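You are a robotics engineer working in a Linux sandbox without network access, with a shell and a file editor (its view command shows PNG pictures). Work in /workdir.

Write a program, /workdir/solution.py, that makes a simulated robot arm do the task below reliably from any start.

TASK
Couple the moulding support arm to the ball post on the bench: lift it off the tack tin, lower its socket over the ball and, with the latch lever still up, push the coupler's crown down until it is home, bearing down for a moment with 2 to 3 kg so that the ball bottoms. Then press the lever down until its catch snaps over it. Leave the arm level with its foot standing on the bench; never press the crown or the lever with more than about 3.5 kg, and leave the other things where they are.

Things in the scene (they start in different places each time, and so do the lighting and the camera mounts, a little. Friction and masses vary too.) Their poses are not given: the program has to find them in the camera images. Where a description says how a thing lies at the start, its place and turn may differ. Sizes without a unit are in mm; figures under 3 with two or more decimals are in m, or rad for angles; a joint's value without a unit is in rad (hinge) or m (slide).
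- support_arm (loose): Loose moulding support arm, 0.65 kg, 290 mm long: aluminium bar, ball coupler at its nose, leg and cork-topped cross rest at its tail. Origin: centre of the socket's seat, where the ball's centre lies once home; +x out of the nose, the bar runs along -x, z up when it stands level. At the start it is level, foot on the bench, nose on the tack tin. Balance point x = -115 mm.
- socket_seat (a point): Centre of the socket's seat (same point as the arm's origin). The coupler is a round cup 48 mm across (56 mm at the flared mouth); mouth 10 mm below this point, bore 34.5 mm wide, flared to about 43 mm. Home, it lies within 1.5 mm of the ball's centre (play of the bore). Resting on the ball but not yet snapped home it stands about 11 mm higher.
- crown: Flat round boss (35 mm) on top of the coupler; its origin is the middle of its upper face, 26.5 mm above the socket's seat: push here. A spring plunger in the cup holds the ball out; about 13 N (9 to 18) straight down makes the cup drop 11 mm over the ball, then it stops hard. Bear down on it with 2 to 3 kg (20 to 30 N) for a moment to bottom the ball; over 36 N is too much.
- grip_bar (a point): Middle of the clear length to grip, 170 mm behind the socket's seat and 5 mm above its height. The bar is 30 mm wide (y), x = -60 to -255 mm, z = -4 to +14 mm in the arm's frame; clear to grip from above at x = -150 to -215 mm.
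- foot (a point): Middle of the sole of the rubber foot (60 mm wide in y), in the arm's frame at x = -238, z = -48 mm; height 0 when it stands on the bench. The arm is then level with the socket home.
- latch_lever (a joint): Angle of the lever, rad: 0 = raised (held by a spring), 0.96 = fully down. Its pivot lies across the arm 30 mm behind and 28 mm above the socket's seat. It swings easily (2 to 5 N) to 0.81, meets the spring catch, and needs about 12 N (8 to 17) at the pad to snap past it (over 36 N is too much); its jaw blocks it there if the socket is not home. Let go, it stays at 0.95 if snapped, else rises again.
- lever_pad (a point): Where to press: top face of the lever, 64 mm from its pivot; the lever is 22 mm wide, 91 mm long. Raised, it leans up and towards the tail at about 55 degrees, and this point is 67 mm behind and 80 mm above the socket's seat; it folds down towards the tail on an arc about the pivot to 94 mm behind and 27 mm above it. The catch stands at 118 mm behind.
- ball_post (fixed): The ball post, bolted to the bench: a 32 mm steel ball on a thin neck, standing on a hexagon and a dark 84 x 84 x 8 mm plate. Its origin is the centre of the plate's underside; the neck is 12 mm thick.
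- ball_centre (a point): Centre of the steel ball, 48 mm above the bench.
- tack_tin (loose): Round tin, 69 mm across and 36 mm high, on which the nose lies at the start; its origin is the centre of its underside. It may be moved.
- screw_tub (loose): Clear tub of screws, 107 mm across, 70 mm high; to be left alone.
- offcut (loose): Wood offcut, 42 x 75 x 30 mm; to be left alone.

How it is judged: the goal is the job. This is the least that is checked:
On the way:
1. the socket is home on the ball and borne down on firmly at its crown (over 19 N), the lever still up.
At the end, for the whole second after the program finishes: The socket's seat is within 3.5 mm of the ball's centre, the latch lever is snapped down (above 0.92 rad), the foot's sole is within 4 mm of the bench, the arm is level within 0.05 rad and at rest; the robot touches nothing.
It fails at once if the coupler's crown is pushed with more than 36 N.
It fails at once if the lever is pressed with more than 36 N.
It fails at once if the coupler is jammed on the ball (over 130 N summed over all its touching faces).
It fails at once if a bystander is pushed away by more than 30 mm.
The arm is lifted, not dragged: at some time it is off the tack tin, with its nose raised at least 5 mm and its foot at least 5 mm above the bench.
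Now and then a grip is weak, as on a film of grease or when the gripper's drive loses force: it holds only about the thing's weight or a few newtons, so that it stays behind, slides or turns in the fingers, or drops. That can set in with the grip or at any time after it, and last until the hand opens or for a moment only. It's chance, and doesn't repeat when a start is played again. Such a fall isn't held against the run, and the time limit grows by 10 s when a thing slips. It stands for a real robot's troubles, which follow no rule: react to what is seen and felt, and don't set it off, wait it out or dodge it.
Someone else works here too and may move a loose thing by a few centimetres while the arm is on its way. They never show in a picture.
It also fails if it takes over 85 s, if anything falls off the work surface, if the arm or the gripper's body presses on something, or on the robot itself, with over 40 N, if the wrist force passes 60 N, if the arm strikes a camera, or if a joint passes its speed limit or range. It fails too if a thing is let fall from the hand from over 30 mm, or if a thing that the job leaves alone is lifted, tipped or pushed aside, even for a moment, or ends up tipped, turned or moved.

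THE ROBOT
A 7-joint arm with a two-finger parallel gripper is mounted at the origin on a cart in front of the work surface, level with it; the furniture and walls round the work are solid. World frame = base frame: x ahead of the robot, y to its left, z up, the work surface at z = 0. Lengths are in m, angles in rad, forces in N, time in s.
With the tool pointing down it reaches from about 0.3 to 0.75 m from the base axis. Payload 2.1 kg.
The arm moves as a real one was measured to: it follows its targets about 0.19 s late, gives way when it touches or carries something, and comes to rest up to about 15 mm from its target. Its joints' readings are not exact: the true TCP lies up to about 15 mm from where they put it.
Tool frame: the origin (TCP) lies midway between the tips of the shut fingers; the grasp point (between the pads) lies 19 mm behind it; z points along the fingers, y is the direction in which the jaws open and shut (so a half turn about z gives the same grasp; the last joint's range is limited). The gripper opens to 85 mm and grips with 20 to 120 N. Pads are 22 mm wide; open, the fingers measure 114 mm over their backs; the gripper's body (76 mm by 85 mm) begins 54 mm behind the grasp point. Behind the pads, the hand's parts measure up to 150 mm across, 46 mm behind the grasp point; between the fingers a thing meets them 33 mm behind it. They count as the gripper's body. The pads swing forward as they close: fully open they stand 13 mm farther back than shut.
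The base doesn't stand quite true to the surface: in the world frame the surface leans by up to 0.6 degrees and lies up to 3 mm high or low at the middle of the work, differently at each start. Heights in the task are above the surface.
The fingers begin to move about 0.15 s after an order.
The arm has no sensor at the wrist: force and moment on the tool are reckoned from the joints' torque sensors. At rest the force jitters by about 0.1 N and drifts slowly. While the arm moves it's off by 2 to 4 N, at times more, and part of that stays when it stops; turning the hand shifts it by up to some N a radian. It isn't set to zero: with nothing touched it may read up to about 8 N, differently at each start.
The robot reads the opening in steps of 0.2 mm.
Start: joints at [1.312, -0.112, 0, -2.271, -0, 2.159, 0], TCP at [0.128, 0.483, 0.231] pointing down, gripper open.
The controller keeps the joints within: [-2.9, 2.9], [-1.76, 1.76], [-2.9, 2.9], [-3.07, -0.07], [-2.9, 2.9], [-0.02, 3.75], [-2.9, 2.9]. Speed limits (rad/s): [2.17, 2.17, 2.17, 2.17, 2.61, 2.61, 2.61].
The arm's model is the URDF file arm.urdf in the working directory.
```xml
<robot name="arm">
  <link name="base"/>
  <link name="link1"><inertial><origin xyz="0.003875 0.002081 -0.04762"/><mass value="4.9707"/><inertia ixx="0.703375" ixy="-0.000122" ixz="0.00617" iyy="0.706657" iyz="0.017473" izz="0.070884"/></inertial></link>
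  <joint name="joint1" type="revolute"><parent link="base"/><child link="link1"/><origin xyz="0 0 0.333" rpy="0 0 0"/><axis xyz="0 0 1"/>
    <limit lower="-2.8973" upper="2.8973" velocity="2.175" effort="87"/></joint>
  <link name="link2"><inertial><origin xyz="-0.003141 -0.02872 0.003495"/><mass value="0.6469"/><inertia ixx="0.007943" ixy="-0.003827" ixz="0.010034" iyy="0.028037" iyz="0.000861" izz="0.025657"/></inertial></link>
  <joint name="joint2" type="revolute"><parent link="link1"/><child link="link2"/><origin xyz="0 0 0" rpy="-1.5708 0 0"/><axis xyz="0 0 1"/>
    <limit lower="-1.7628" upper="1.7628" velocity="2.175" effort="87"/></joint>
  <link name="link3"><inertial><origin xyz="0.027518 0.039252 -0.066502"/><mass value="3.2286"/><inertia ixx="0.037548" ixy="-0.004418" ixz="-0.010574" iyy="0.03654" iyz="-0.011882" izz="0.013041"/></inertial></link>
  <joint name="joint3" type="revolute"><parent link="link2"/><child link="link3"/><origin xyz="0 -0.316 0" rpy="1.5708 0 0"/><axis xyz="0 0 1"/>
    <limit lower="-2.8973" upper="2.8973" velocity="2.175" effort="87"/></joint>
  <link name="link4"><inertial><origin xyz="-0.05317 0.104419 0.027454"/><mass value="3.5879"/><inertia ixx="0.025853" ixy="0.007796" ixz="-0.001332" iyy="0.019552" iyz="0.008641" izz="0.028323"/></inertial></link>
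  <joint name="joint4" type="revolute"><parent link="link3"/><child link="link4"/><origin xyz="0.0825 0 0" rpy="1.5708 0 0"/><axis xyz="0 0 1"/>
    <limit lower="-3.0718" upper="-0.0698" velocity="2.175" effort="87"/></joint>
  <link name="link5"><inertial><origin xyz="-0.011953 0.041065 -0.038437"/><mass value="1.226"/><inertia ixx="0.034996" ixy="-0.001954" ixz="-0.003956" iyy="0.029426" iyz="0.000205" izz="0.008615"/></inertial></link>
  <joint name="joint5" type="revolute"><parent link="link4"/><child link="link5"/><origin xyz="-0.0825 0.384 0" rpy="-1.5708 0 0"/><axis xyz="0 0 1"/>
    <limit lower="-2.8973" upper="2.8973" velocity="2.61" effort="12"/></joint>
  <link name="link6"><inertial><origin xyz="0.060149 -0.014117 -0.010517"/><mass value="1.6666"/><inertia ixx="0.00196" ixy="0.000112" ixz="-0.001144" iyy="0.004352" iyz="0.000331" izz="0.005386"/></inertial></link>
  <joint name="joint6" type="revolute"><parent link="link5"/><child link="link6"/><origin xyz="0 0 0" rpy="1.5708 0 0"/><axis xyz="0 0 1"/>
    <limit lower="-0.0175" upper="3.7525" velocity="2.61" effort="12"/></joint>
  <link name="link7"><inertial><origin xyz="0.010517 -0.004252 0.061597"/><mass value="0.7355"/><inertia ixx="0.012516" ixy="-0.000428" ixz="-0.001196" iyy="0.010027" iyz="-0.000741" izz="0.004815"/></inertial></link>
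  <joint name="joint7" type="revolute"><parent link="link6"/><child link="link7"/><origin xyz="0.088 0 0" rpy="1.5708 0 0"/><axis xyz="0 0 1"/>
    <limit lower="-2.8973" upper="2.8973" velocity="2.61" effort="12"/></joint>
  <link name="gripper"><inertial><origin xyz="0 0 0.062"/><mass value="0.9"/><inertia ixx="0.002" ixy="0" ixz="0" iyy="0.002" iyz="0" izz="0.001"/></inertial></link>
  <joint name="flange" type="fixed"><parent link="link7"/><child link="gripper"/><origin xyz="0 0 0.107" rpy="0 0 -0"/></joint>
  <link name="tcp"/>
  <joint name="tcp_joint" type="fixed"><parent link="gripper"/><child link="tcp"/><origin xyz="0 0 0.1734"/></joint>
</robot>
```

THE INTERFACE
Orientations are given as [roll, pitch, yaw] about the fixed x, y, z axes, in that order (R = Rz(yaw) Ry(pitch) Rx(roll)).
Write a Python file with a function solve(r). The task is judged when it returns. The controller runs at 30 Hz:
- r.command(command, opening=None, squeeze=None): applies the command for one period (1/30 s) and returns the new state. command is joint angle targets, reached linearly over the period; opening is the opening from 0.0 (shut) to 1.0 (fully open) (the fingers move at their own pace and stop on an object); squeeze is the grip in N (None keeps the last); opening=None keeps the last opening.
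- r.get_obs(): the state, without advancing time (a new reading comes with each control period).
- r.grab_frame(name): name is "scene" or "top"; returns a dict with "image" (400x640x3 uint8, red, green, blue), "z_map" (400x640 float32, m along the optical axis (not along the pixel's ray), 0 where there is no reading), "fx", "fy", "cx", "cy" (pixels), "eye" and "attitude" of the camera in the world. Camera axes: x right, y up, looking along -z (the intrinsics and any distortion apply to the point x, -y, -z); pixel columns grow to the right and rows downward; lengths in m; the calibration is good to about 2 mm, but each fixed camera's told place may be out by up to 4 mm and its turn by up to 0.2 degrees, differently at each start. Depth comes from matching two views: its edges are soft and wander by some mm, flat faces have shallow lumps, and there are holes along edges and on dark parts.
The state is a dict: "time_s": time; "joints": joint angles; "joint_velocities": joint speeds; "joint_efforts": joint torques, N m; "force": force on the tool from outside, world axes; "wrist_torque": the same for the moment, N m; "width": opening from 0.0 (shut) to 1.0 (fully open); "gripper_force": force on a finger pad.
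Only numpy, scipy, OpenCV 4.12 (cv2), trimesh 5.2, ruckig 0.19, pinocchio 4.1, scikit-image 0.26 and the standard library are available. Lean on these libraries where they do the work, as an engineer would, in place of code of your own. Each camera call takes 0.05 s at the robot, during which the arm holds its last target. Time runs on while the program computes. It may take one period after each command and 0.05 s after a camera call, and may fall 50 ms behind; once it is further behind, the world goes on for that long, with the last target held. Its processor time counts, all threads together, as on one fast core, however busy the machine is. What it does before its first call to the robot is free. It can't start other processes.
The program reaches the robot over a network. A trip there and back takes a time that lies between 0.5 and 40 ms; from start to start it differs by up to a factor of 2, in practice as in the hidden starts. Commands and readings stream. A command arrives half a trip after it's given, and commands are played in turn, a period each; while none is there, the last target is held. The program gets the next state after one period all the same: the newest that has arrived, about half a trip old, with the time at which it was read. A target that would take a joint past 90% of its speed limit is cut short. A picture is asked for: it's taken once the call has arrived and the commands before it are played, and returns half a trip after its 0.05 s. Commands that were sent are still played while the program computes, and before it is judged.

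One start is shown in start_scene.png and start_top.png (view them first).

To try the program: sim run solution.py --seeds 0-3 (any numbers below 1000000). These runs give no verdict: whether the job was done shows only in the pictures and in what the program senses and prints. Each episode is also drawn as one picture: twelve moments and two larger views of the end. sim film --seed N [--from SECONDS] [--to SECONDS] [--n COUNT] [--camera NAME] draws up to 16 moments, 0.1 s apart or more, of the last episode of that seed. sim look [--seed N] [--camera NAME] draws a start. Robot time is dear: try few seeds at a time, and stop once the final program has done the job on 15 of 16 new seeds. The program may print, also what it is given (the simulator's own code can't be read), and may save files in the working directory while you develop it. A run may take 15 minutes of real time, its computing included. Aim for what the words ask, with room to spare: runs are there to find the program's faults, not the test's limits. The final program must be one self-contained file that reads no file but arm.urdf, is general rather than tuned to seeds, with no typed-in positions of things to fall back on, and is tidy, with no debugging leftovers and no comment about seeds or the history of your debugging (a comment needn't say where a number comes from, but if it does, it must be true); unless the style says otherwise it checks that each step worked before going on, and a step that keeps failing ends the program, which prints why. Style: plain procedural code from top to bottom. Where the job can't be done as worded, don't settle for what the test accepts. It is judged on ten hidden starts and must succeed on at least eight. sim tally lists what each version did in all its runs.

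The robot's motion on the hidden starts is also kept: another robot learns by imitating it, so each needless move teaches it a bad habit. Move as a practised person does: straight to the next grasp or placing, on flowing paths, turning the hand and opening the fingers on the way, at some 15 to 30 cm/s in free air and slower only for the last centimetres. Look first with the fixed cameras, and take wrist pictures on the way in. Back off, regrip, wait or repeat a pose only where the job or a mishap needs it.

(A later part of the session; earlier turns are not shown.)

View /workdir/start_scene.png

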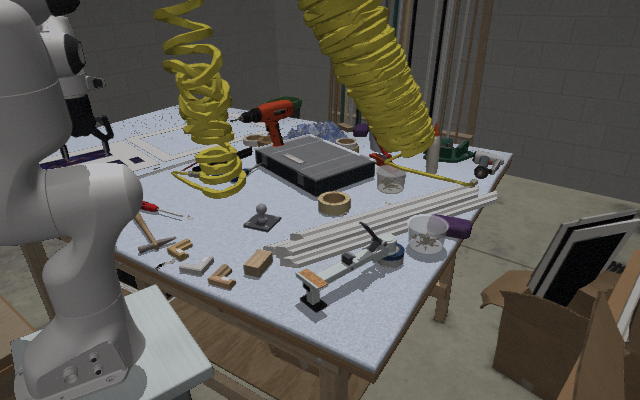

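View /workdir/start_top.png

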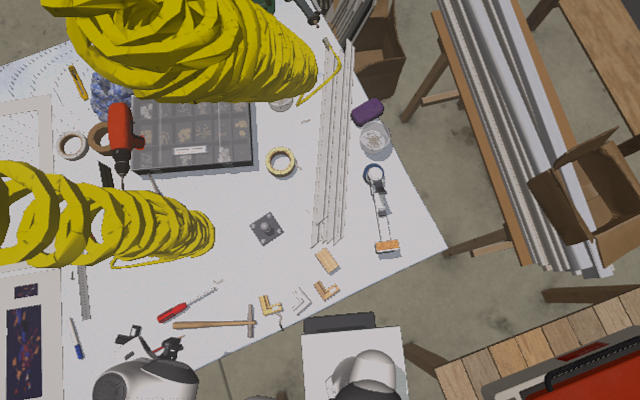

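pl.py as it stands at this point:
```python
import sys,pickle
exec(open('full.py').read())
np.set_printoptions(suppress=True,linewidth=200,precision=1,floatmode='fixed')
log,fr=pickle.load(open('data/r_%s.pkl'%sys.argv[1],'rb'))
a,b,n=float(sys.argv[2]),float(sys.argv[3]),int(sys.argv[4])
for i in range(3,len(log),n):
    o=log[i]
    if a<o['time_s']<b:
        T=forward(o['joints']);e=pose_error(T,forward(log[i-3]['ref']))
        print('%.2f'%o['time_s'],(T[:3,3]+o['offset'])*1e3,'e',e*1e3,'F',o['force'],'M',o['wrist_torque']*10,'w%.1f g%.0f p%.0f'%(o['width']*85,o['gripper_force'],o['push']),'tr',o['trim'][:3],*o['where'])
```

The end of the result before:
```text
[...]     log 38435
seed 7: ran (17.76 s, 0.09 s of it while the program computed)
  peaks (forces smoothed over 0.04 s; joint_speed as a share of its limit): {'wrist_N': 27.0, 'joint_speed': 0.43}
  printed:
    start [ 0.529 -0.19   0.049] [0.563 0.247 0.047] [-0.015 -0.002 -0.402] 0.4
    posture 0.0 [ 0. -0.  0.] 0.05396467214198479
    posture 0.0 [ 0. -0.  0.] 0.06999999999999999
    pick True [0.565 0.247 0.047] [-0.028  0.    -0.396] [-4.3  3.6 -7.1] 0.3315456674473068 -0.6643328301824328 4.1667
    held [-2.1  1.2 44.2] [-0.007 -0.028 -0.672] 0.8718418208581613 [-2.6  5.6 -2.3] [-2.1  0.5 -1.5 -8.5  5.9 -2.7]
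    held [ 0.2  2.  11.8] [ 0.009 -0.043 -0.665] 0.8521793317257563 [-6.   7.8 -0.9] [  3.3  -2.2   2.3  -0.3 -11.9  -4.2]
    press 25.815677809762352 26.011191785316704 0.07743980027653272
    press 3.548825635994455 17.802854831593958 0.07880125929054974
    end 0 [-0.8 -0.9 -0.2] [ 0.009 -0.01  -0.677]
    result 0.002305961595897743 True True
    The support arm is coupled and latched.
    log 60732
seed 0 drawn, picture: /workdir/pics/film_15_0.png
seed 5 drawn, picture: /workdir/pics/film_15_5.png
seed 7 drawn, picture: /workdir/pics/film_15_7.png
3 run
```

```bash
cd /workdir; python pl.py 44389 3.5 20 3
```

View /workdir/pics/film_15_0.png

View /workdir/pics/film_15_7.png

```text
3.52 [489.4 -94.1 121.8] e [ 1.8 -0.8 -0.1 -0.6 -3.3 -0.5] F [ 5.6 -4.8 -5.0] M [-9.5 -7.3 -3.2] w59.5 g0 p0 tr [-1.1  0.2  0.1] pick
3.62 [489.6 -94.4 108.6] e [ 1.8 -0.6 -0.3 -0.6 -3.2  0.2] F [ 6.2 -5.5 -7.2] M [-11.8  -8.0  -3.9] w59.5 g0 p0 tr [-1.2  0.2  0.2] pick
3.72 [488.7 -94.2  98.8] e [ 0.9 -0.4 -0.7 -0.3 -1.6  0.2] F [ 6.6 -5.2 -7.7] M [-11.5  -8.5  -4.1] w59.5 g0 p0 tr [-1.3  0.3  0.3] pick
3.82 [487.8 -94.0  94.3] e [-0.0 -0.2 -0.6  0.1  0.5  0.3] F [ 6.9 -5.5 -7.0] M [-11.9  -9.2  -4.2] w59.5 g0 p0 tr [-1.4  0.4  0.4] pick
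3.92 [487.6 -94.0  93.7] e [-0.2 -0.2 -0.2  0.2  1.2  0.3] F [ 6.8 -5.5 -6.0] M [-11.6  -9.4  -4.1] w59.5 g0 p0 tr [-1.5  0.4  0.5] pick
4.07 [482.6 -89.8  85.1] e [-0.2 -0.2 -0.1  0.2  1.3  0.2] F [ 6.5 -5.2 -5.9] M [-11.3  -8.5  -3.9] w59.5 g0 p0 tr [-1.5  0.5  0.5] pick
4.17 [482.5 -89.8  84.9] e [-0.4 -0.1  0.0  0.3  1.5  0.3] F [ 6.3 -5.3 -5.7] M [-11.1  -8.7  -3.8] w59.5 g0 p0 tr [-1.5  0.5  0.5] pick
4.27 [483.8 -90.2  81.4] e [-0.5  0.7  0.4 -0.1 -0.3  1.6] F [ 7.1 -5.5 -5.4] M [-11.6  -9.8  -4.4] w59.5 g0 p0 tr [-1.5  0.5  0.5] pick
4.37 [486.0 -91.4  72.7] e [-0.3  1.2  0.6 -0.5 -2.5  2.0] F [ 6.3 -6.0 -7.4] M [-12.9  -7.7  -4.0] w59.5 g0 p0 tr [-1.4  0.4  0.4] pick
4.47 [486.6 -91.8  62.2] e [-0.4  1.3  0.3 -0.5 -2.4  2.1] F [ 7.1 -5.6 -6.4] M [-11.8  -9.7  -4.3] w59.5 g0 p0 tr [-1.3  0.3  0.4] pick
4.57 [487.0 -91.9  52.1] e [-0.0  1.3  0.2 -0.5 -2.5  2.1] F [ 7.2 -5.8 -5.5] M [-11.6  -9.8  -4.4] w59.5 g0 p0 tr [-1.2  0.2  0.4] pick
4.67 [486.9 -91.9  42.3] e [-0.1  1.3  0.1 -0.4 -2.0  2.1] F [ 6.0 -5.7 -6.7] M [-11.5  -7.6  -3.6] w59.5 g0 p0 tr [-1.1  0.1  0.4] pick
4.77 [486.3 -91.7  35.6] e [-0.7  1.4  0.0 -0.0 -0.1  2.1] F [ 6.4 -5.5 -6.7] M [-11.3  -8.8  -4.0] w59.5 g0 p0 tr [-1.0 -0.1  0.4] pick
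4.87 [485.8 -91.6  33.8] e [-1.2  1.6  0.1  0.3  1.5  2.1] F [ 6.2 -5.6 -6.1] M [-11.7  -8.3  -3.9] w59.5 g0 p0 tr [-0.9 -0.2  0.4] pick
5.02 [485.8 -91.6  33.8] e [-1.2  1.5  0.1  0.3  1.4  2.1] F [ 6.2 -5.4 -6.3] M [-11.4  -8.4  -3.8] w51.2 g0 p0 tr [-0.9 -0.2  0.3] pick
5.12 [485.8 -91.7  33.8] e [-1.2  1.5  0.1  0.2  1.5  2.2] F [ 6.5 -5.7 -5.7] M [-11.7  -8.8  -4.1] w36.5 g0 p0 tr [-0.9 -0.2  0.3] pick
5.22 [486.2 -92.6  34.8] e [-0.8  0.6  1.2 -0.7 -0.3  1.8] F [ 6.3 -6.6 -8.9] M [-12.2  -8.7  -3.7] w28.0 g111 p0 tr [-0.9 -0.2  0.2] pick
5.32 [486.0 -92.6  34.5] e [-1.0  0.6  0.8 -0.6  0.4  1.7] F [ 4.3 -5.5 -3.6] M [-9.9 -3.6 -4.1] w28.0 g112 p0 tr [-0.7 -0.3 -0.0] carry
5.42 [486.1 -92.6  34.7] e [-0.9  0.6  0.6 -0.7 -0.1  1.8] F [  5.3  -6.0 -10.3] M [-11.9  -6.2  -3.7] w28.0 g111 p0 tr [-0.5 -0.4 -0.2] carry
5.52 [486.9 -92.8  37.5] e [-0.1  0.4  0.3 -1.2 -2.6  1.7] F [  6.1  -6.4 -13.7] M [-11.5  -4.5  -4.0] w28.0 g111 p0 tr [-0.4 -0.5 -0.2] carry
5.62 [486.7 -92.8  44.9] e [-0.2  0.4 -0.1 -1.0 -1.9  1.7] F [  5.5  -5.7 -13.6] M [-10.7  -3.6  -3.8] w28.0 g111 p0 tr [-0.3 -0.5 -0.2] carry
5.72 [486.4 -92.7  57.0] e [-0.6  0.5 -0.1 -0.8 -1.1  1.7] F [  7.5  -6.3 -13.8] M [-12.3  -6.9  -4.7] w28.0 g111 p0 tr [-0.3 -0.5 -0.2] carry
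5.82 [486.4 -92.7  71.3] e [-0.6  0.5  0.3 -0.8 -1.0  1.7] F [  6.4  -4.5 -13.1] M [-9.0 -4.9 -3.7] w28.0 g111 p0 tr [-0.2 -0.5 -0.2] carry
5.92 [487.0 -92.6  85.7] e [-0.0  0.1  0.9 -0.9 -1.9  0.9] F [  7.6  -7.0 -12.4] M [-13.0  -6.9  -4.7] w28.0 g111 p0 tr [-0.2 -0.6 -0.2] carry
6.02 [487.4 -89.1  97.8] e [ 0.7 -0.7  1.3 -0.5 -3.9 -2.8] F [  6.8  -6.8 -12.1] M [-12.7  -5.8  -4.8] w28.0 g111 p0 tr [-0.1 -0.6 -0.3] carry
6.12 [488.1 -77.0 105.5] e [ 2.2 -1.4  1.9 -0.2 -6.6 -3.5] F [  7.4  -7.1 -12.4] M [-13.3  -6.4  -4.9] w28.0 g111 p0 tr [-0.1 -0.6 -0.3] carry
6.22 [487.5 -54.8 107.9] e [ 2.8 -1.1  1.8  0.2 -6.6 -1.1] F [  9.0  -7.8 -11.8] M [-14.5 -10.0  -5.7] w28.0 g111 p0 tr [-0.1 -0.5 -0.3] carry
6.32 [485.1 -26.7 107.3] e [ 1.9  0.7  1.2  1.7 -1.7  2.8] F [  7.3  -3.8 -11.6] M [-7.5 -6.9 -3.9] w28.0 g111 p0 tr [-0.2 -0.5 -0.3] carry
6.42 [483.0   2.2 106.2] e [1.3 2.6 0.4 2.8 0.3 5.8] F [  6.7  -4.4 -11.9] M [-9.5 -6.1 -3.8] w28.0 g110 p0 tr [-0.2 -0.6 -0.4] carry
6.52 [481.1  29.9 105.5] e [1.0 3.4 0.0 3.3 1.0 7.1] F [  7.2  -3.6 -12.0] M [-8.3 -7.2 -3.9] w28.0 g111 p0 tr [-0.2 -0.6 -0.4] carry
6.62 [479.3  56.6 105.4] e [0.8 3.1 0.3 2.8 1.1 7.3] F [  7.1  -2.3 -11.5] M [-6.8 -6.9 -3.6] w28.0 g111 p0 tr [-0.2 -0.6 -0.4] carry
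6.72 [477.2  82.7 105.2] e [0.2 2.3 0.4 1.9 0.7 7.0] F [  7.4  -1.7 -12.6] M [-5.9 -7.7 -3.8] w28.0 g111 p0 tr [-0.2 -0.6 -0.4] carry
6.82 [475.2 108.9 104.7] e [-0.2  1.6  0.1  1.2  1.9  6.5] F [  6.0  -2.2 -12.9] M [-7.5 -5.0 -3.1] w28.0 g111 p0 tr [-0.3 -0.7 -0.4] carry
6.92 [473.9 135.6 104.2] e [ 0.0  1.3 -0.0  1.1  1.8  6.2] F [  6.7  -1.2 -11.1] M [-4.9 -6.9 -3.4] w28.0 g111 p0 tr [-0.3 -0.7 -0.4] carry
7.02 [473.0 162.6 103.8] e [ 0.7  1.3 -0.1  1.7  0.2  5.5] F [  6.8  -1.9 -13.2] M [-7.9 -7.1 -3.4] w28.0 g111 p0 tr [-0.3 -0.7 -0.4] carry
7.12 [472.2 189.9 103.4] e [ 1.5  1.6 -0.2  3.0 -2.6  7.1] F [  6.7   0.1 -11.4] M [-3.9 -7.0 -3.2] w28.0 g111 p0 tr [-0.3 -0.7 -0.4] carry
7.22 [471.1 217.1 102.9] e [ 1.9  1.9 -0.3  4.0 -4.3  8.1] F [  7.4   0.8 -12.2] M [-3.3 -8.6 -3.7] w28.0 g111 p0 tr [-0.3 -0.7 -0.4] carry
7.32 [469.3 244.2 102.4] e [ 1.7  2.2 -0.5  4.1 -4.1  8.1] F [  7.1  -1.2 -12.2] M [-7.1 -8.0 -3.3] w28.0 g111 p0 tr [-0.3 -0.7 -0.3] carry
7.42 [467.7 269.6 100.9] e [ 1.4  2.9 -0.6  5.0 -4.3  8.4] F [  6.1   0.7 -11.6] M [-4.4 -6.8 -2.3] w28.0 g110 p0 tr [-0.4 -0.8 -0.3] carry
7.52 [466.5 287.6  96.1] e [ 1.2  3.4 -0.2  6.4 -4.3  8.2] F [  7.8   3.7 -10.5] M [  1.1 -10.1  -3.1] w28.0 g111 p0 tr [-0.4 -0.9 -0.2] carry
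7.62 [465.4 294.5  87.3] e [ 0.6  2.4  0.1  3.9 -1.0  5.7] F [  7.7   3.5 -11.6] M [ 0.4 -9.9 -3.6] w28.0 g111 p0 tr [-0.5 -1.0 -0.1] carry
7.72 [465.1 294.1  78.0] e [ 0.4  0.4 -0.2  1.8  1.3  1.4] F [  7.8   2.4 -13.3] M [-1.7 -9.5 -4.0] w28.0 g111 p0 tr [-0.6 -1.1 -0.1] carry
7.82 [465.2 292.4  72.8] e [ 0.5 -1.4 -0.4 -0.0  3.7 -2.9] F [  7.9   1.9 -13.1] M [-2.5 -9.9 -4.1] w28.0 g111 p0 tr [-0.7 -1.1 -0.1] carry
7.92 [465.3 291.8  71.6] e [ 0.6 -1.9 -0.4 -0.7  4.4 -4.6] F [  7.7   2.5 -12.3] M [-1.2 -9.8 -4.1] w28.0 g111 p0 tr [-1.0 -0.9 -0.2] carry
8.12 [463.7 287.9  72.0] e [ 0.6 -1.9 -0.3 -0.7  4.3 -4.5] F [  7.8   2.4 -12.0] M [ -1.1 -10.1  -4.1] w28.0 g111 p0 tr [-1.2 -0.6 -0.3] lower_on_ball
8.22 [463.7 287.9  72.0] e [ 0.6 -1.9 -0.3 -0.8  4.4 -4.6] F [  8.1   2.1 -11.7] M [ -1.3 -10.3  -4.1] w28.0 g111 p0 tr [-1.4 -0.3 -0.4] lower_on_ball
8.32 [464.3 288.2  71.7] e [ 0.8 -1.4  0.4 -0.9  2.5 -2.6] F [  7.5   1.3 -10.6] M [-2.4 -9.0 -3.8] w28.0 g111 p0 tr [-1.6 -0.1 -0.5] lower_on_ball
8.43 [466.0 289.5  69.1] e [ 1.5  0.3  1.3  0.9 -3.4 -0.9] F [  7.1   1.6 -10.7] M [-2.2 -8.2 -3.4] w28.0 g111 p0 tr [-1.7 -0.0 -0.6] lower_on_ball
8.53 [466.4 290.1  64.9] e [ 1.2  1.1  1.4  1.2 -5.0 -0.3] F [  7.2   1.2 -11.3] M [-3.0 -8.7 -3.6] w28.0 g111 p0 tr [-1.8 -0.1 -0.7] lower_on_ball
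8.62 [465.9 290.1  60.8] e [ 0.6  1.2  0.9  0.4 -4.0  0.2] F [  7.0   1.0 -11.5] M [-3.4 -7.8 -3.5] w28.0 g111 p0 tr [-1.8 -0.3 -0.8] lower_on_ball
8.72 [465.2 290.0  56.7] e [-0.1  1.1  0.3 -0.2 -2.4  0.7] F [  6.9   1.3 -11.1] M [-2.9 -7.5 -3.3] w28.0 g111 p0 tr [-1.8 -0.4 -0.8] lower_on_ball
8.82 [464.7 289.7  52.8] e [-0.6  0.8 -0.2 -0.5 -1.1  0.8] F [  6.7   1.6 -11.4] M [-2.1 -7.3 -3.3] w28.0 g111 p0 tr [-1.8 -0.4 -0.8] lower_on_ball
8.93 [464.6 290.1  49.3] e [-0.7  1.2 -0.2  1.0 -2.0  3.9] F [ 5.9  1.9 -9.8] M [ 0.3 -6.5 -1.6] w28.0 g111 p0 tr [-1.8 -0.4 -0.8] lower_on_ball
9.03 [463.9 290.5  45.9] e [-1.4  1.6 -0.1  0.9 -2.2  5.7] F [ 3.8 -0.1 -7.6] M [-2.6 -5.6 -1.7] w28.0 g111 p0 tr [-1.8 -0.4 -0.8] lower_on_ball
9.12 [463.0 290.1  42.8] e [-2.3  1.2 -0.3 -1.6 -0.6  6.4] F [ 1.7 -1.2 -5.3] M [-3.8 -3.3 -1.5] w28.0 g111 p0 tr [-1.8 -0.4 -0.8] lower_on_ball
9.22 [461.0 289.6  40.1] e [-4.3  0.7 -1.8 -3.2  3.8  5.9] F [ 3.4 -1.0 -7.8] M [-4.8 -4.1 -2.6] w28.0 g111 p0 tr [-1.8 -0.4 -0.8] lower_on_ball
9.32 [460.5 289.5  38.8] e [-4.8  0.6 -3.0 -2.0  5.9  4.9] F [ 6.3  1.8 -6.4] M [  3.0 -12.1  -2.1] w28.0 g111 p0 tr [-1.8 -0.4 -0.8] lower_on_ball
9.53 [460.8 291.9  37.3] e [-4.8  0.6 -3.0 -2.0  5.9  4.8] F [ 6.7  1.4 -7.0] M [  1.6 -13.2  -2.3] w28.0 g111 p0 tr [-1.8 -0.4 -0.8] set_fingers
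9.62 [460.9 291.9  37.3] e [-4.7  0.6 -3.0 -1.9  5.8  4.8] F [ 6.2  0.7 -4.1] M [-1.3 -9.8 -3.2] w33.9 g0 p0 tr [-1.8 -0.4 -0.8] set_fingers
9.72 [461.0 292.0  37.4] e [-4.6  0.6 -2.9 -1.8  5.6  4.7] F [ 5.7  0.1 -4.5] M [-2.5 -9.6 -2.7] w48.7 g0 p0 tr [-1.8 -0.4 -0.8] press_crown
9.82 [461.4 291.9  38.1] e [-4.2  0.6 -2.7 -1.7  4.5  4.0] F [ 5.7  0.0 -5.6] M [-2.5 -9.3 -2.9] w51.0 g0 p0 tr [-1.8 -0.4 -0.8] press_crown
9.93 [463.3 292.4  45.3] e [-2.3  1.1 -1.6  3.3  1.6  1.1] F [ 6.2 -0.3 -5.7] M [-2.8 -9.5 -2.9] w51.0 g0 p0 tr [-1.8 -0.4 -0.8] press_crown
10.03 [464.7 291.9  63.5] e [-0.9  0.6 -0.8  4.9  0.7 -0.2] F [ 4.6  0.3 -8.0] M [-3.2 -7.2 -2.2] w51.0 g0 p0 tr [-1.8 -0.4 -0.8] press_crown
10.12 [465.6 291.2  89.4] e [-0.1 -0.1 -0.4  4.4 -1.0 -0.1] F [ 7.5  2.8 -5.5] M [  1.4 -12.2  -3.8] w51.0 g0 p0 tr [-1.8 -0.4 -0.8] press_crown
10.22 [465.9 290.6 116.6] e [ 0.3 -0.7 -0.2  2.6 -2.3  0.5] F [ 6.2 -0.3 -6.9] M [ -4.8 -10.5  -3.2] w45.1 g0 p0 tr [-1.8 -0.4 -0.8] press_crown
10.32 [469.1 292.6 141.8] e [ 1.0 -0.5  0.0  2.4 -4.6  1.7] F [ 5.3  0.3 -4.2] M [-3.1 -9.2 -3.4] w30.3 g0 p0 tr [-1.8 -0.4 -0.8] press_crown
10.43 [480.0 300.9 161.2] e [ 2.0  0.6  0.5  3.6 -9.5  3.5] F [ 5.1  1.3 -4.5] M [-2.8 -8.3 -3.6] w15.4 g0 p0 tr [-1.8 -0.4 -0.8] press_crown
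10.53 [496.8 313.4 174.6] e [ 1.2  0.3  1.1  0.1 -8.4  4.8] F [ 4.1  0.8 -5.2] M [-5.3 -6.2 -3.2] w1.0 g0 p0 tr [-1.8 -0.4 -0.8] press_crown
10.62 [516.9 328.4 185.5] e [ 1.3  0.8  1.5 -0.1 -9.4  5.8] F [ 5.8  0.5 -3.3] M [-6.3 -8.6 -4.9] w0.0 g0 p0 tr [-1.8 -0.4 -0.8] press_crown
10.72 [537.4 342.6 191.7] e [  1.7   0.7   1.4  -1.4 -10.6   6.5] F [ 5.8 -0.2 -1.9] M [-7.9 -8.8 -5.2] w0.0 g0 p0 tr [-1.8 -0.4 -0.8] press_crown
10.82 [558.4 356.6 189.6] e [  2.1   1.2   2.1   1.7 -11.5   6.9] F [ 5.0 -0.1 -2.0] M [-7.5 -6.7 -4.6] w0.0 g0 p0 tr [-1.8 -0.4 -0.8] press_crown
10.93 [579.6 369.8 180.5] e [  2.6   1.2   2.7   1.1 -12.9   6.4] F [ 5.2  1.3 -5.0] M [-8.8 -7.1 -5.0] w0.0 g0 p0 tr [-1.8 -0.4 -0.8] press_crown
11.03 [598.1 381.8 169.5] e [  2.0   1.2   3.1  -0.2 -10.7   6.0] F [ 7.1  1.5 -4.8] M [-8.9 -9.9 -6.1] w0.0 g0 p0 tr [-1.8 -0.4 -0.8] press_crown
11.12 [609.8 389.5 156.7] e [ 1.6  1.3  2.7  0.1 -9.0  5.6] F [ 6.6  1.3 -4.5] M [-8.7 -8.8 -5.4] w0.0 g0 p0 tr [-1.8 -0.4 -0.8] press_crown
11.22 [612.2 391.1 141.4] e [ 0.3  0.7  0.8 -1.8 -3.9  6.7] F [ 5.3  0.9 -5.2] M [-9.5 -7.3 -4.8] w0.0 g0 p0 tr [-1.8 -0.4 -0.8] press_crown
11.32 [612.6 391.7 126.2] e [ 0.5  1.1 -0.4  0.1 -4.4  6.7] F [ 4.4  0.5 -5.7] M [-10.6  -6.4  -4.4] w0.0 g0 p0 tr [-1.8 -0.4 -0.8] press_crown
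11.43 [612.0 391.6 112.0] e [-0.1  1.0 -1.4  0.7 -4.5  6.8] F [ 5.6  1.1 -5.7] M [-9.3 -7.6 -5.3] w0.0 g0 p0 tr [-1.8 -0.4 -0.8] press_crown
11.53 [611.4 391.1 101.7] e [-0.7  0.5 -1.7  0.1 -3.5  6.9] F [ 5.5  1.6 -5.4] M [-8.3 -7.7 -5.5] w0.0 g0 p0 tr [-1.8 -0.4 -0.8] press_crown
11.62 [611.2 391.1  96.6] e [-0.9  0.4 -1.3 -0.5 -3.2  7.1] F [ 5.6  1.9 -4.4] M [-7.3 -7.9 -5.6] w0.0 g0 p0 tr [-1.8 -0.4 -0.8] press_crown
11.72 [611.3 391.2  93.6] e [-0.8  0.6 -0.6 -0.8 -3.9  7.4] F [ 6.4  1.6 -4.0] M [-7.4 -9.1 -6.5] w0.0 g0 p0 tr [-1.8 -0.4 -0.8] press_crown
11.82 [611.4 391.3  90.5] e [-0.7  0.7 -0.2 -1.0 -4.3  7.7] F [ 6.7  1.6 -4.1] M [-7.7 -9.5 -6.5] w0.0 g0 p0 tr [-1.8 -0.4 -0.8] press_crown
11.93 [611.3 391.5  87.2] e [-0.8  0.9 -0.0 -1.1 -4.4  8.0] F [ 7.1  1.6 -4.4] M [ -7.7 -10.6  -7.2] w0.0 g0 p0 tr [-1.8 -0.4 -0.8] press_crown
12.03 [611.4 391.7  85.1] e [-0.7  1.1  0.6 -0.6 -5.0  7.9] F [ 5.2 -0.4 -0.4] M [-8.7 -5.2 -5.3] w-0.0 g3 p0 tr [-1.8 -0.4 -0.8] press_crown
12.12 [611.5 391.7  85.2] e [-0.6  1.1  1.9 -0.6 -5.1  7.8] F [ 5.5 -0.1 -1.1] M [-8.9 -5.4 -5.6] w-0.0 g2 p0 tr [-1.8 -0.4 -0.8] press_crown
12.22 [611.5 391.7  85.2] e [-0.6  1.1  2.1 -0.6 -5.1  7.8] F [ 5.3  0.3 -1.3] M [-9.0 -5.6 -5.6] w-0.0 g2 p2 tr [-1.8 -0.4 -0.8] bear_down
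12.32 [611.4 391.7  85.1] e [-0.7  1.1  2.1 -0.6 -5.0  7.9] F [ 5.5  0.3 -1.0] M [-8.6 -6.0 -5.7] w-0.0 g2 p5 tr [-1.8 -0.4 -0.8] bear_down
12.43 [611.3 391.6  84.9] e [-0.9  0.9  1.8 -1.0 -4.6  7.9] F [6.5 0.8 0.7] M [-5.5 -8.4 -6.4] w-0.0 g3 p8 tr [-1.8 -0.4 -0.8] bear_down
12.53 [611.1 391.4  84.6] e [-1.0  0.8  1.6 -1.3 -4.3  7.9] F [7.4 1.6 2.6] M [ -1.9 -11.1  -7.2] w-0.0 g4 p11 tr [-1.8 -0.4 -0.8] bear_down
12.62 [611.1 391.3  84.3] e [-1.0  0.7  1.2 -1.4 -3.8  7.8] F [8.2 2.3 4.2] M [  0.9 -13.1  -7.8] w-0.0 g4 p13 tr [-1.8 -0.4 -0.8] bear_down
12.72 [610.9 391.2  83.8] e [-1.2  0.6  0.7 -1.4 -3.0  7.6] F [9.1 3.0 7.2] M [  4.9 -15.6  -8.6] w-0.0 g6 p16 tr [-1.8 -0.4 -0.8] bear_down
12.82 [610.9 391.2  83.5] e [-1.2  0.6  0.5 -1.5 -2.6  7.6] F [9.6 3.2 9.7] M [  7.4 -16.4  -8.8] w-0.0 g7 p19 tr [-1.8 -0.4 -0.8] bear_down
12.93 [610.8 391.1  83.2] e [-1.3  0.5  0.2 -1.5 -2.1  7.4] F [9.7 3.3 9.6] M [  7.8 -17.1  -9.0] w-0.0 g7 p21 tr [-1.8 -0.4 -0.8] bear_down
13.03 [610.3 390.8  80.6] e [-1.8  0.2 -2.4 -1.0  1.1  6.6] F [12.4  5.1  7.3] M [ 11.2 -24.3 -11.2] w-0.0 g5 p23 tr [-1.8 -0.4 -0.8] bear_down
13.12 [609.7 390.3  73.5] e [-2.4 -0.4 -9.6  0.6  6.7  4.0] F [ 6.0 -2.9 30.7] M [10.2 -6.5 -6.0] w-0.0 g20 p21 tr [-1.8 -0.4 -0.8] bear_down
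13.22 [609.9 390.4  74.2] e [-2.2 -0.2 -8.9  1.5  5.7  3.9] F [ 5.9  0.5 12.5] M [ 3.1 -7.3 -6.1] w-0.0 g8 p20 tr [-1.8 -0.4 -0.8] bear_down
13.32 [609.9 390.4  74.2] e [-2.2 -0.2 -8.9  1.5  5.7  3.9] F [ 6.0  0.3 13.0] M [ 3.5 -7.7 -6.1] w-0.0 g9 p23 tr [-1.8 -0.4 -0.8] bear_down
13.43 [609.7 390.4  74.0] e [-2.4 -0.3 -9.1  1.3  6.0  4.0] F [ 7.0  1.0 14.9] M [  6.3 -10.1  -7.0] w-0.0 g10 p26 tr [-1.8 -0.4 -0.8] bear_down
13.53 [609.6 390.2  73.8] e [-2.5 -0.4 -9.3  1.0  6.3  4.0] F [ 7.7  1.8 16.9] M [ 10.2 -12.1  -7.2] w-0.0 g10 p29 tr [-1.8 -0.4 -0.8] bear_down
13.62 [609.6 390.1  73.6] e [-2.5 -0.5 -9.5  0.9  6.5  3.9] F [ 8.1  2.2 18.5] M [ 12.3 -13.3  -7.8] w-0.0 g11 p30 tr [-1.8 -0.4 -0.8] bear_down
13.72 [609.5 390.1  73.5] e [-2.6 -0.5 -9.5  0.8  6.7  3.9] F [ 7.9  2.0 19.8] M [ 13.4 -13.4  -7.7] w-0.0 g12 p31 tr [-1.8 -0.4 -0.8] bear_down
13.82 [609.5 390.1  73.5] e [-2.6 -0.5 -9.6  0.8  6.8  3.9] F [ 8.2  2.2 20.2] M [ 13.5 -13.2  -7.7] w-0.0 g12 p31 tr [-1.8 -0.4 -0.8] bear_down
13.93 [609.6 390.1  73.5] e [-2.6 -0.5 -9.6  0.9  6.7  3.8] F [ 8.2  2.1 20.3] M [ 13.7 -13.5  -7.7] w-0.0 g12 p31 tr [-1.8 -0.4 -0.8] bear_down
14.03 [609.5 390.1  73.5] e [-2.6 -0.5 -9.6  0.9  6.7  3.9] F [ 8.1  2.2 20.2] M [ 13.6 -13.2  -7.6] w-0.0 g12 p18 tr [-1.8 -0.4 -0.8] bear_down
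14.12 [609.9 390.5  74.5] e [-2.2 -0.1 -8.5  1.4  5.2  4.1] F [6.4 1.6 7.7] M [ 2.1 -9.3 -6.5] w-0.0 g6 p0 tr [-1.8 -0.4 -0.8] bear_down
14.22 [610.4 390.9  76.3] e [-1.7  0.3 -6.7  1.7  2.4  4.7] F [ 6.1  1.5 -4.1] M [-8.0 -8.8 -5.9] w-0.0 g0 p0 tr [-1.7 -0.4  0.0] press_lever
14.32 [611.5 390.9  79.2] e [-0.6  0.3 -4.4  1.4 -2.4  4.7] F [ 5.8  0.9 -6.0] M [-9.6 -7.9 -5.5] w0.0 g0 p0 tr [-1.6 -0.4  0.8] press_lever
14.43 [613.0 390.5  87.9] e [ 0.9 -0.1 -1.3  1.4 -6.8  2.6] F [ 6.3  0.3 -6.0] M [-10.4  -8.5  -5.9] w0.0 g0 p0 tr [-1.5 -0.4  1.0] press_lever
14.53 [611.1 388.8 102.6] e [ 2.0  0.1  1.8  2.0 -9.5  1.8] F [ 7.5  1.6 -3.7] M [ -7.6 -10.1  -6.5] w0.0 g0 p0 tr [-1.5 -0.4  1.0] press_lever
14.62 [600.1 381.8 115.5] e [ 1.6 -0.3  3.6 -0.4 -8.0  2.1] F [ 6.9  0.7 -5.2] M [-10.0  -9.5  -6.3] w0.0 g0 p0 tr [-1.5 -0.3  1.0] press_lever
14.72 [585.0 372.3 125.8] e [ 1.1 -0.7  4.2 -1.4 -8.6  2.0] F [ 5.7  1.3 -5.0] M [-8.7 -8.2 -5.7] w0.0 g0 p0 tr [-1.5 -0.3  1.0] press_lever
14.82 [570.9 363.2 133.0] e [ 0.4 -1.3  3.5 -3.0 -9.4  2.3] F [ 6.2  0.8 -3.6] M [-8.7 -8.8 -6.5] w0.0 g0 p0 tr [-1.5 -0.3  1.0] press_lever
14.93 [560.1 356.3 134.7] e [-0.1 -1.8  2.6 -4.4 -9.6  2.9] F [ 6.8  0.6 -4.3] M [-9.1 -9.7 -6.6] w0.0 g0 p0 tr [-1.5 -0.3  1.0] press_lever
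15.03 [552.0 351.1 132.0] e [-0.3 -2.0  1.6 -4.4 -9.0  3.2] F [ 6.8  2.0 -3.7] M [ -5.7 -11.1  -7.0] w0.0 g1 p0 tr [-1.5 -0.3  1.0] press_lever
15.12 [547.0 347.8 127.0] e [  1.4  -1.1   2.1  -1.3 -12.7   2.4] F [ 5.7  1.9 -1.8] M [-4.7 -8.5 -5.5] w-0.0 g1 p0 tr [-1.5 -0.3  1.0] press_lever
15.22 [542.2 344.8 120.4] e [  2.2  -0.7   2.9  -0.4 -13.3   2.2] F [ 5.8  1.0 -0.9] M [-5.3 -8.3 -5.6] w-0.0 g1 p0 tr [-1.5 -0.3  1.0] press_lever
15.32 [537.9 342.2 113.3] e [  2.6  -0.3   4.0   0.2 -13.5   0.6] F [ 6.5  1.0 -1.3] M [-5.3 -9.4 -6.2] w-0.0 g1 p0 tr [-1.5 -0.3  1.0] press_lever
15.43 [534.8 340.3 106.0] e [  3.0  -0.0   5.3  -0.0 -14.5   1.9] F [ 5.9  0.5 -2.0] M [-6.8 -8.0 -5.8] w-0.0 g1 p0 tr [-1.5 -0.3  1.0] press_lever
15.53 [532.8 339.1 100.2] e [  2.9   0.0   5.8  -1.3 -13.9   2.3] F [ 4.9  0.1 -2.4] M [-7.8 -6.7 -4.8] w-0.0 g1 p0 tr [-1.5 -0.3  1.0] press_lever
15.62 [531.8 338.7  96.4] e [  2.7   0.0   5.8  -2.7 -12.9   2.1] F [ 6.3  0.2 -1.7] M [-8.2 -8.2 -6.0] w-0.0 g1 p0 tr [-1.5 -0.3  1.0] press_lever
15.72 [531.1 338.3  93.0] e [  2.6  -0.0   5.9  -3.5 -12.5   2.0] F [ 7.1  0.8 -1.5] M [-7.0 -9.6 -7.0] w-0.0 g1 p0 tr [-1.5 -0.3  1.0] press_lever
15.82 [530.5 337.9  89.9] e [  2.5   0.0   6.0  -3.8 -12.2   2.1] F [ 6.1  0.9 -2.3] M [-7.1 -8.2 -5.9] w-0.0 g1 p0 tr [-1.5 -0.3  1.0] press_lever
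15.93 [530.2 337.9  88.4] e [  2.5   0.2   6.1  -3.8 -11.8   2.5] F [ 6.2  1.4 -2.3] M [-6.6 -8.7 -6.0] w-0.0 g1 p0 tr [-1.5 -0.3  1.0] press_lever
16.02 [530.2 337.9  88.3] e [  2.6   0.2   6.3  -3.8 -11.7   2.4] F [ 6.3  1.3 -2.0] M [-6.5 -8.6 -6.0] w-0.0 g1 p3 tr [-1.5 -0.3  1.0] bear_down
16.12 [530.0 337.8  88.0] e [  2.3   0.1   6.1  -4.0 -11.2   2.6] F [ 7.1  1.8 -2.0] M [ -5.4 -10.9  -6.6] w-0.0 g1 p6 tr [-1.5 -0.3  1.0] bear_down
16.23 [529.2 337.6  86.8] e [ 1.6 -0.1  4.8 -4.1 -8.6  2.5] F [ 7.8  2.2 -1.4] M [ -4.1 -12.7  -7.2] w-0.0 g1 p8 tr [-1.5 -0.3  1.0] bear_down
16.32 [528.2 337.3  84.4] e [ 0.6 -0.4  2.4 -3.6 -4.3  1.7] F [7.6 1.7 5.3] M [  0.2 -13.4  -6.9] w-0.0 g5 p9 tr [-1.5 -0.3  1.0] bear_down
16.43 [528.4 337.1  84.4] e [ 0.7 -0.6  2.4 -3.4 -4.4  1.3] F [6.3 2.2 4.9] M [  0.3 -10.2  -6.0] w-0.0 g4 p11 tr [-1.5 -0.3  1.0] bear_down
16.52 [528.4 337.1  84.3] e [ 0.7 -0.6  2.3 -3.5 -4.3  1.3] F [6.7 2.1 5.4] M [  1.0 -10.9  -6.2] w-0.0 g5 p14 tr [-1.5 -0.3  1.0] bear_down
16.62 [528.2 337.1  83.8] e [ 0.5 -0.6  1.8 -3.3 -3.4  1.2] F [7.6 2.7 6.2] M [  2.7 -13.5  -7.1] w-0.0 g5 p17 tr [-1.5 -0.3  1.0] bear_down
16.73 [527.3 336.6  81.4] e [-0.4 -1.1 -0.6 -3.0  1.5  0.2] F [9.1 3.7 5.3] M [  5.0 -18.5  -8.4] w-0.0 g5 p19 tr [-1.5 -0.3  1.0] bear_down
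16.82 [524.3 335.3  75.6] e [-3.4 -2.4 -6.4 -3.6 12.7 -1.0] F [ 7.8  2.1 -2.9] M [ -6.4 -11.9  -7.1] w-0.0 g0 p18 tr [-1.5 -0.3  1.0] bear_down
16.93 [523.1 334.6  72.6] e [-4.5 -3.1 -9.4 -2.6 16.3 -2.7] F [ 0.8 -2.3 12.6] M [-2.6  7.3 -1.7] w-0.0 g9 p0 tr [-1.5 -0.3  1.0] bear_down
17.02 [524.2 335.8  76.5] e [-3.4 -1.9 -5.5 -2.9  9.0 -0.3] F [ 5.7  0.6 -4.4] M [-9.1 -8.0 -5.5] w-0.0 g0 p0 tr [-1.3 -0.1  2.2] withdraw
17.12 [526.7 336.6  82.7] e [-0.9 -1.1 -1.0 -2.5 -1.9  0.2] F [ 6.0  1.1 -5.1] M [-8.3 -8.4 -5.9] w0.0 g0 p0 tr [-1.2 -0.1  2.5] withdraw
17.23 [528.6 336.7  96.1] e [ 0.7 -1.1  2.5 -2.4 -8.3  0.6] F [ 5.3  0.1 -6.0] M [-10.4  -7.3  -5.4] w0.0 g0 p0 tr [-1.1 -0.0  2.5] withdraw
17.32 [532.7 339.0 115.0] e [  1.7  -0.9   4.8  -3.7 -11.5   2.7] F [ 4.8 -0.6 -5.0] M [-11.4  -7.0  -5.3] w0.0 g0 p0 tr [-1.0  0.0  2.4] withdraw
17.43 [542.3 345.6 132.2] e [  2.1   0.0   6.6  -2.4 -13.3   5.7] F [ 5.1 -0.9 -4.6] M [-11.5  -7.2  -5.2] w0.0 g0 p0 tr [-1.0  0.0  2.3] withdraw
17.52 [554.7 353.8 147.1] e [  2.3   0.7   7.7  -2.7 -13.3   5.1] F [ 4.6 -0.9 -6.3] M [-13.7  -6.5  -4.3] w0.0 g0 p0 tr [-1.0  0.0  2.1] withdraw
17.62 [567.2 362.1 160.8] e [  2.5   1.2   7.7  -2.9 -12.6   4.1] F [ 4.2  0.5 -7.2] M [-12.0  -5.8  -4.0] w0.0 g0 p0 tr [-1.0  0.0  2.0] withdraw
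17.73 [579.1 369.7 173.3] e [  2.6   1.4   7.0  -2.3 -11.6   3.4] F [ 5.3  2.5 -5.2] M [-7.8 -7.4 -5.1] w0.0 g0 p0 tr [-1.1 -0.1  1.7] withdraw
17.82 [587.4 374.9 181.3] e [  2.9   1.5   6.1  -0.1 -11.4   2.3] F [ 5.6  3.1 -3.4] M [-5.2 -7.0 -4.8] w0.0 g0 p0 tr [-1.3 -0.3  1.0] withdraw
17.93 [589.5 376.3 182.2] e [  2.9   1.6   4.7   2.0 -10.6   1.5] F [ 5.3  2.1 -4.9] M [-7.5 -7.4 -5.3] w0.0 g0 p0 tr [-1.7 -0.7  0.3] withdraw
```

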